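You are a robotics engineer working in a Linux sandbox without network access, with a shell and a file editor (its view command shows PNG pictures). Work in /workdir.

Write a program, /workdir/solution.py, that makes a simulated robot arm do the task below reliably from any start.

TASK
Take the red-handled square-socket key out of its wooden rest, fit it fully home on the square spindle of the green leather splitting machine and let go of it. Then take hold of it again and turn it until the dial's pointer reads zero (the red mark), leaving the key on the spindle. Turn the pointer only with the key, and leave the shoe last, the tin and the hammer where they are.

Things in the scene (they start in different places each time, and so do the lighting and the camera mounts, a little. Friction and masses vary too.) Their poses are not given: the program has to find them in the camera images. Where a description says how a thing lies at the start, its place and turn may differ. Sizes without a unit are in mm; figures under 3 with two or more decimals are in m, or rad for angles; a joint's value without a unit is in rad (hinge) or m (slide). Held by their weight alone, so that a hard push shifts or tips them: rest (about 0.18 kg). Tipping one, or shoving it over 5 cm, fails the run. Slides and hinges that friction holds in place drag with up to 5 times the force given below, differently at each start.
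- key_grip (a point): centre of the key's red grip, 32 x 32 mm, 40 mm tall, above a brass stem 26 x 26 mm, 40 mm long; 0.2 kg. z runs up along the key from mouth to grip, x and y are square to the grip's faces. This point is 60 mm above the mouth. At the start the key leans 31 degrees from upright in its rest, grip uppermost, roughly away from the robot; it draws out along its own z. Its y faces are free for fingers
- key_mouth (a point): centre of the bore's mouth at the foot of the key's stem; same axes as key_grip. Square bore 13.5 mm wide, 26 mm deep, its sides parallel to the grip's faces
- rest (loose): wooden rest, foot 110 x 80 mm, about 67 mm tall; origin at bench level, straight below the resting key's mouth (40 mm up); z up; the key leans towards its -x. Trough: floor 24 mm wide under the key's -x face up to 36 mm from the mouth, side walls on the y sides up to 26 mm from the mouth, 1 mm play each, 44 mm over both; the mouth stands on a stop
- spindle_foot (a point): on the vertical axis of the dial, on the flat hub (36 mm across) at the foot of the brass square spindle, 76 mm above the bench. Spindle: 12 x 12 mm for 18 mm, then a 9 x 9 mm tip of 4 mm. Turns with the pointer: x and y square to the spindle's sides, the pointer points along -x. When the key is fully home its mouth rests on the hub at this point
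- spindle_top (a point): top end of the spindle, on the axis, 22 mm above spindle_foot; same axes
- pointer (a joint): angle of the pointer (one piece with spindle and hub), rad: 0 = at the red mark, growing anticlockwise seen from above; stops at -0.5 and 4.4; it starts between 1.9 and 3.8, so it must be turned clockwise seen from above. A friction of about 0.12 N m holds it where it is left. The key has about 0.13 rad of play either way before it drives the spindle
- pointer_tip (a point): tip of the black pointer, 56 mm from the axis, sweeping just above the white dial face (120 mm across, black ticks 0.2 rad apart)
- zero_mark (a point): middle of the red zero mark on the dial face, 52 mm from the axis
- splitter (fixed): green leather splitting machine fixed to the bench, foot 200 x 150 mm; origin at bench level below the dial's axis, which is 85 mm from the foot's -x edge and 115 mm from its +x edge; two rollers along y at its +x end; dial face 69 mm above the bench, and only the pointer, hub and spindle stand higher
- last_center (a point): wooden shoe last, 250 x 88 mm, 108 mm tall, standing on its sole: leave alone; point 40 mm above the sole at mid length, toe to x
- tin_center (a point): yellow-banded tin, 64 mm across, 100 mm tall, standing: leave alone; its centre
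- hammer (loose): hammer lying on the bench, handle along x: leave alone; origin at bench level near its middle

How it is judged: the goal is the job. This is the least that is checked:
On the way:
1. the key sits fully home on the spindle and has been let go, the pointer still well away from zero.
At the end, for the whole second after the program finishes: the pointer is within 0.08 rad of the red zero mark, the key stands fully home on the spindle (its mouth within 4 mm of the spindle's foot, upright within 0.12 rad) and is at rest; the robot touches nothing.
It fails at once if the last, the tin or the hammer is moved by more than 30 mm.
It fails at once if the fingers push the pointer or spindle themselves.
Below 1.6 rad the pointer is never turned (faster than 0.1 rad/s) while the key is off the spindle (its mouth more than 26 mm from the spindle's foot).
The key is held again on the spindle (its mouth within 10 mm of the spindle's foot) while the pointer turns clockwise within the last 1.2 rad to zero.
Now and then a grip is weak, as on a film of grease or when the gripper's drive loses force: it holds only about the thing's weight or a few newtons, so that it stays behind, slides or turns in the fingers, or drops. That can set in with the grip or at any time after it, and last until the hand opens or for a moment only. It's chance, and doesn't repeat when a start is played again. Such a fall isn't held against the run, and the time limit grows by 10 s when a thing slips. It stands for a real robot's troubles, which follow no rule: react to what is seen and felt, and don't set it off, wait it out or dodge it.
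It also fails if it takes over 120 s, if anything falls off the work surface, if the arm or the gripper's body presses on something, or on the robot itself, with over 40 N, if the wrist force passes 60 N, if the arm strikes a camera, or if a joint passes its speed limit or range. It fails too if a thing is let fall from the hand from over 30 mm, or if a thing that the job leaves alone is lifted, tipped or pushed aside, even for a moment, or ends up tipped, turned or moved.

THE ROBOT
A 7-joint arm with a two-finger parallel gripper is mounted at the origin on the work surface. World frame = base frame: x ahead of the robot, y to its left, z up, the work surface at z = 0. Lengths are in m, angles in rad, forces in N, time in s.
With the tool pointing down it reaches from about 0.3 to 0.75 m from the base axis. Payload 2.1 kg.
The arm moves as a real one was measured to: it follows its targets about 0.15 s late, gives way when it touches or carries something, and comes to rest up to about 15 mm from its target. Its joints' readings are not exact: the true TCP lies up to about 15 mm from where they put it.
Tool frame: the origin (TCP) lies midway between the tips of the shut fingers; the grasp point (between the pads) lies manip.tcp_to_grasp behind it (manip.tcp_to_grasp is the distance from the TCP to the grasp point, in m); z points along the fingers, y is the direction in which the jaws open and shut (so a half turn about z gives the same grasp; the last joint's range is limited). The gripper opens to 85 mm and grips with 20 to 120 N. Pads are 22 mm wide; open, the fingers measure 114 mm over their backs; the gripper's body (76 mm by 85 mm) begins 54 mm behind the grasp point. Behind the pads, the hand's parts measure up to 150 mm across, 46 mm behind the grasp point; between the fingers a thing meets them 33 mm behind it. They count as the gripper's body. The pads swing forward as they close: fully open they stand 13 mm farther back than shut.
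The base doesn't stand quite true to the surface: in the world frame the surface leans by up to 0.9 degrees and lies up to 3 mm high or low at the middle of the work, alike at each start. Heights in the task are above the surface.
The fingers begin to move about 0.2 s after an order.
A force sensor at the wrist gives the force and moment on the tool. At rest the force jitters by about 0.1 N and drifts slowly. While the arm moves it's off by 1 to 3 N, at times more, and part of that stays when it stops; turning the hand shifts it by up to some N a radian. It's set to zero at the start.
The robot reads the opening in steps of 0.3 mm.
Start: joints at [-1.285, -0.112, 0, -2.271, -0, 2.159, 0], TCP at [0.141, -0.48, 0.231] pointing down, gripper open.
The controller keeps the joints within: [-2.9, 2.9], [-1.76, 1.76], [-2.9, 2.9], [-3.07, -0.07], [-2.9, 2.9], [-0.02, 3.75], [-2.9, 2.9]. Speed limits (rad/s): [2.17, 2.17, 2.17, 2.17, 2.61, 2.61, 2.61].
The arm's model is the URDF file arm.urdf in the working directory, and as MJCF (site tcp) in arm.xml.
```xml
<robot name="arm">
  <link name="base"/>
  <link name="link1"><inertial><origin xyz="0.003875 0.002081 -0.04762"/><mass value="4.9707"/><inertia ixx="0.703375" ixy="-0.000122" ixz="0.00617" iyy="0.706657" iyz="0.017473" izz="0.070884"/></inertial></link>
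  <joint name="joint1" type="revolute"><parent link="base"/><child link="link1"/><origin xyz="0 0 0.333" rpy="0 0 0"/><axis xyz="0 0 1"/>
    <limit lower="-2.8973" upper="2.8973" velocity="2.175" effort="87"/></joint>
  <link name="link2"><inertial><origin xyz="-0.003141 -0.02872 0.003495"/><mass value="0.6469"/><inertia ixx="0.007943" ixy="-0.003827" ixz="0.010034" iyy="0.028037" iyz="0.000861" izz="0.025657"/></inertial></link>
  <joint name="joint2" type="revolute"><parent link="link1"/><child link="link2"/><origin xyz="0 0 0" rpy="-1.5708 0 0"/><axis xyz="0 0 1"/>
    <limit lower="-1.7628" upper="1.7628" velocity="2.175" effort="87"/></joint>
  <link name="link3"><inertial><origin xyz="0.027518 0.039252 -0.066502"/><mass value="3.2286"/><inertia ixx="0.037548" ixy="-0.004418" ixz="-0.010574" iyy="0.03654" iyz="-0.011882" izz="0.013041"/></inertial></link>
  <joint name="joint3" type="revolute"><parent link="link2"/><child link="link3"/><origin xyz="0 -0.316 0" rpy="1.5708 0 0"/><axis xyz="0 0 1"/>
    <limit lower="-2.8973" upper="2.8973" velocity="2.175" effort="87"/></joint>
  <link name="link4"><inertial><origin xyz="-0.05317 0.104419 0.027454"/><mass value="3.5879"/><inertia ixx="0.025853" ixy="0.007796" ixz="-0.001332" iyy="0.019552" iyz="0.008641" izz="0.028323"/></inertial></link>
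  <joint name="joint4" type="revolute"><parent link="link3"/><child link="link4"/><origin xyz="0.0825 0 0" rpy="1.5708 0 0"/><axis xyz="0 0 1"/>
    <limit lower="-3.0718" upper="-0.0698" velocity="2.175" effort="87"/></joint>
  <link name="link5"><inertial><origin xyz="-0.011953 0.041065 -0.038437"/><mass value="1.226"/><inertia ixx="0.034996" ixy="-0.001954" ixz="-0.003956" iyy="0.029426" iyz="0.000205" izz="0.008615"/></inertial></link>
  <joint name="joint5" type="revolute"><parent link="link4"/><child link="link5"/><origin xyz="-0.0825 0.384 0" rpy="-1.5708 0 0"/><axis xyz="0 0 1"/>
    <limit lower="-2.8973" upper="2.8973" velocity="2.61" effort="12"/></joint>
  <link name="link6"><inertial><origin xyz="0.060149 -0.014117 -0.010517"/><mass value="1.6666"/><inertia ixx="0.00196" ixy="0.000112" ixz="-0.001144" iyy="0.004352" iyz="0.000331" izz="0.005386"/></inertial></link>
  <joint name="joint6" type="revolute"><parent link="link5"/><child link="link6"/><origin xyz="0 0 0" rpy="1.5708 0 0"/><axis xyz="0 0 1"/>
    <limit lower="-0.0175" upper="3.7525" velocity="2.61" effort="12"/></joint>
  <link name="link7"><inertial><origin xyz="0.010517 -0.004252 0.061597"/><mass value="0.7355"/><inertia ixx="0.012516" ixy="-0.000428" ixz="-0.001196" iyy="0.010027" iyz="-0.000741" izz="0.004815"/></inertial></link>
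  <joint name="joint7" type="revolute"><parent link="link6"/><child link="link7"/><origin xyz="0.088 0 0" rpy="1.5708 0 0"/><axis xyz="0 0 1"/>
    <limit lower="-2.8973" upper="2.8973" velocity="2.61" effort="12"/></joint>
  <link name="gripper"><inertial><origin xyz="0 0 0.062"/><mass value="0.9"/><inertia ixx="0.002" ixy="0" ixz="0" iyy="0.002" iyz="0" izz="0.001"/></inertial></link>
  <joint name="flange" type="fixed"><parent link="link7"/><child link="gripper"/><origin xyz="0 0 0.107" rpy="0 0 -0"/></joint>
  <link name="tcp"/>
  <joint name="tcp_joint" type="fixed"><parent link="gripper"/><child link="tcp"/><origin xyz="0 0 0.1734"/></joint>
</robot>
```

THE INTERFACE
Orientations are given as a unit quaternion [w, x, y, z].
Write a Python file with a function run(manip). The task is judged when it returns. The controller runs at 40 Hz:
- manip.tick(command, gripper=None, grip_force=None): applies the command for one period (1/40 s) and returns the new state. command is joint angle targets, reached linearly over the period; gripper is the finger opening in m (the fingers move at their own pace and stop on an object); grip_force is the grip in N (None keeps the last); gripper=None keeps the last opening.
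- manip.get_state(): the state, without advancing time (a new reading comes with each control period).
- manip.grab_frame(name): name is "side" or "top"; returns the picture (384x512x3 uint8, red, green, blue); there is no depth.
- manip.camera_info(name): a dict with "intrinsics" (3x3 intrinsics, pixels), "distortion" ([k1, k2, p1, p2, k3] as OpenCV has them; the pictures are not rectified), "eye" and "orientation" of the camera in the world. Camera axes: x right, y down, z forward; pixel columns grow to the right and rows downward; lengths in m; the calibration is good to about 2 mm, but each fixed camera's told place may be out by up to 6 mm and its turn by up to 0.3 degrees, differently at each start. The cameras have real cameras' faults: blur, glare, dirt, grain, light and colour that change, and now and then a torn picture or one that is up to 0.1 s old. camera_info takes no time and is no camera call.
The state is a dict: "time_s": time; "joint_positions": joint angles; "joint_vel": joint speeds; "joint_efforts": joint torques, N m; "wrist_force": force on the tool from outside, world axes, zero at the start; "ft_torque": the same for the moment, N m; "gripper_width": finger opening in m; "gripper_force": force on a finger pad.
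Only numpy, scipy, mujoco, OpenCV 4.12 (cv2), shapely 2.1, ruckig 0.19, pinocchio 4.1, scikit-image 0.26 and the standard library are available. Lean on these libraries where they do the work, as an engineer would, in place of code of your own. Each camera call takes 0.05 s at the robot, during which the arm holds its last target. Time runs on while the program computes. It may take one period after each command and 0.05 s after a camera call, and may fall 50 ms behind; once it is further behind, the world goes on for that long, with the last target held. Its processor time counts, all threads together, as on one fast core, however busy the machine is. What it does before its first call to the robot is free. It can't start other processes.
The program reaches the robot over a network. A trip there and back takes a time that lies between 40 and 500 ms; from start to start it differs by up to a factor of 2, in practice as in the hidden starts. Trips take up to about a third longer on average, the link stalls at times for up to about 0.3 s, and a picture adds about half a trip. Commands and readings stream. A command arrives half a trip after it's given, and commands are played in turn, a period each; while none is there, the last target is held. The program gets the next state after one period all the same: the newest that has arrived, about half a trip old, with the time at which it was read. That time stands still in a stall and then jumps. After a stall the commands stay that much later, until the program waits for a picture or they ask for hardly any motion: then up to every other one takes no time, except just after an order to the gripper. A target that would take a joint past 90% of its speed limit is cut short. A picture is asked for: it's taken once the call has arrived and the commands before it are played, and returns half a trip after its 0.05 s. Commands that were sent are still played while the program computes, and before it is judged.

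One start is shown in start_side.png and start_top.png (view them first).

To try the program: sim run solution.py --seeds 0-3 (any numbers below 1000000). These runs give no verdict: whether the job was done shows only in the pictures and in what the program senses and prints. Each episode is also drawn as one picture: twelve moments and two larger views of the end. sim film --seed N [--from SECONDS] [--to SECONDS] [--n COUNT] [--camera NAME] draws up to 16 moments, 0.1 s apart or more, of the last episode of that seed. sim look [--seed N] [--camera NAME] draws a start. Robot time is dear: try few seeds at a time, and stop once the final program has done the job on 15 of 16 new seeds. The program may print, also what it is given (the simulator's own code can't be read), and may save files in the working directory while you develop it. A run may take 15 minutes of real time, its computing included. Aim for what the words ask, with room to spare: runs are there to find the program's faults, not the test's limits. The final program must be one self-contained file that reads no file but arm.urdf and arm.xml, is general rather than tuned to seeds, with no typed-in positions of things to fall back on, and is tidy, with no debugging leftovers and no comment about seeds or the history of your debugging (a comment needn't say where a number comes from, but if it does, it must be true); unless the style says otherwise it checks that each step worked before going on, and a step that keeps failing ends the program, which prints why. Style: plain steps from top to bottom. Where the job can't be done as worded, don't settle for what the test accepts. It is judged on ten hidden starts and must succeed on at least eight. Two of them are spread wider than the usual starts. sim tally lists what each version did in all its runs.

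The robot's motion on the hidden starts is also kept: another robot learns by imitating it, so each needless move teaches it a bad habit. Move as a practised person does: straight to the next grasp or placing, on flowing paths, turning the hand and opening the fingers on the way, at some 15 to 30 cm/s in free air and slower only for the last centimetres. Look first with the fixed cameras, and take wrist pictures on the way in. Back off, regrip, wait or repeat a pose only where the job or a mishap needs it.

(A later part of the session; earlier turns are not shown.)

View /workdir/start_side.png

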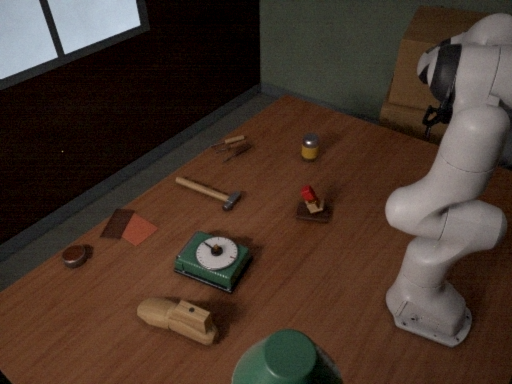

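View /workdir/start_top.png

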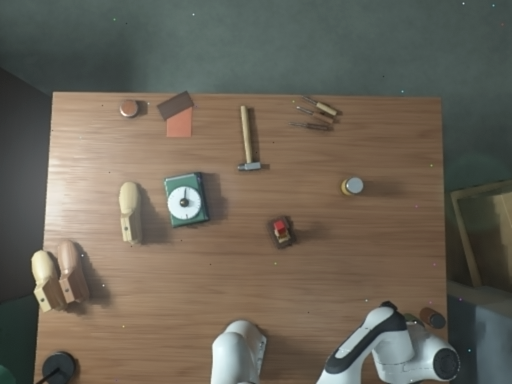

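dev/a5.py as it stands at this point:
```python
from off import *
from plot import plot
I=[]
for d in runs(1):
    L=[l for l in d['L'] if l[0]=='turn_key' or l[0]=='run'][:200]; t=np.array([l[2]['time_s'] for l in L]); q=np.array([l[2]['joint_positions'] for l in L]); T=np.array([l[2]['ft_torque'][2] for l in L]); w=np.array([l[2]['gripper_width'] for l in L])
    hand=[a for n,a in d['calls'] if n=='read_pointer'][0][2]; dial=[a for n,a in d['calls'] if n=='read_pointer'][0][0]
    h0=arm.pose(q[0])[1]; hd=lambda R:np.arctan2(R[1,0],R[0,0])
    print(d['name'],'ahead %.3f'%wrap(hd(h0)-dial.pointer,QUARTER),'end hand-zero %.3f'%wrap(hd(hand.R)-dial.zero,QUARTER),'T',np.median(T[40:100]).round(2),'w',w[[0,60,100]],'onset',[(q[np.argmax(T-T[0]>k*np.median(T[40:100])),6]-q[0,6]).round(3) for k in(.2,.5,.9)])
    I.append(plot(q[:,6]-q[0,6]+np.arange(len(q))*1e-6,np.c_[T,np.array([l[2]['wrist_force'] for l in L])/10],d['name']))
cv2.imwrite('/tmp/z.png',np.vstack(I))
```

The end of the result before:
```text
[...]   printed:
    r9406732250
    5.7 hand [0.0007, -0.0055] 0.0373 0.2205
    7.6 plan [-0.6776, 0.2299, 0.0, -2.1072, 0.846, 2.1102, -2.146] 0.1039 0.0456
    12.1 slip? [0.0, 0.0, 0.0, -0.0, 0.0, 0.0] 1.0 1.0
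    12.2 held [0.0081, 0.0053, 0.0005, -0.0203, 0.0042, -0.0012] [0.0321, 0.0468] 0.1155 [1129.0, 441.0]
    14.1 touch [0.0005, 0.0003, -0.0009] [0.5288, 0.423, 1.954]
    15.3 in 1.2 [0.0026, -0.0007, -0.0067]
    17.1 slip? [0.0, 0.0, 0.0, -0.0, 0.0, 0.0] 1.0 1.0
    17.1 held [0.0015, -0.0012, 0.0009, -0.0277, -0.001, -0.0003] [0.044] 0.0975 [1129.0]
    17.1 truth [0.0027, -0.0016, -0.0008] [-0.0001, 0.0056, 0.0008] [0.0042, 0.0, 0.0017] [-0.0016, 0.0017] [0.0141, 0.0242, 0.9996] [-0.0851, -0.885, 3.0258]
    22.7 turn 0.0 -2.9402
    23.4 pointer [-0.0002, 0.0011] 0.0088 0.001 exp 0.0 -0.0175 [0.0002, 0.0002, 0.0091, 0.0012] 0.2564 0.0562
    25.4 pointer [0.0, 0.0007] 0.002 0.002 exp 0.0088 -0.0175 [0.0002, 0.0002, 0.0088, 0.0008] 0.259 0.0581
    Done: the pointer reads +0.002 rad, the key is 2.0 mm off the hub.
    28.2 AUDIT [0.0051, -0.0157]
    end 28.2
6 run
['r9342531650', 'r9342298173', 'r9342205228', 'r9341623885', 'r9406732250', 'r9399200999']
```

```bash
cd /workdir; sed -i 's/runs(1)/runs(12)/' dev/a5.py; sed -i "s/l\[0\]=='turn_key' or l\[0\]=='run'/l[0]=='turn_to_zero'/; s/np.median(T\[40:100\])/np.median(T[40:80])/g; s/w\[\[0,60,100\]\]/w[[0,60,80]]/; s/^    L=\[l for/    if not any(n=='read_pointer' for n,a in d['calls']): continue\n    L=[l for/; s/runs(12)/runs(6)/" dev/a5.py; cp /tmp/z.png /tmp/z2.png; python dev/a5.py
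```

View /tmp/z.png

View /tmp/a5.png

View /tmp/z2.png

```text
r8972121695 ahead 0.003 end hand-zero -0.246 T 0.17 w [0.031242 0.031242 0.031242] onset [np.float64(0.004), np.float64(0.212), np.float64(0.212)]
r8973008133 ahead 0.004 end hand-zero -0.231 T 0.21 w [0.031242 0.031242 0.031242] onset [np.float64(0.009), np.float64(0.194), np.float64(0.194)]
r8972987741 ahead 0.001 end hand-zero -0.246 T 0.27 w [0.031242 0.031242 0.031242] onset [np.float64(0.161), np.float64(0.181), np.float64(0.181)]
r9342531650 ahead 0.010 end hand-zero -0.205 T 0.46 w [0.031242 0.031242 0.031242] onset [np.float64(0.187), np.float64(0.227), np.float64(0.257)]
r9342298173 ahead 0.001 end hand-zero -0.216 T 0.36 w [0.030988 0.03175  0.032004] onset [np.float64(0.162), np.float64(0.191), np.float64(0.216)]
r9342205228 ahead 0.000 end hand-zero -0.213 T 0.64 w [0.031242 0.033782 0.033782] onset [np.float64(0.159), np.float64(0.204), np.float64(0.437)]
r9341623885 ahead 0.003 end hand-zero -0.207 T 0.52 w [0.031242 0.032512 0.032512] onset [np.float64(0.158), np.float64(0.309), np.float64(0.339)]
r9406732250 ahead 0.001 end hand-zero -0.230 T 0.15 w [0.031242 0.031242 0.031242] onset [np.float64(0.002), np.float64(0.18), np.float64(0.18)]
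r9399200999 ahead 0.005 end hand-zero -0.209 T 0.42 w [0.031242 0.031242 0.031242] onset [np.float64(0.161), np.float64(0.189), np.float64(0.216)]
```

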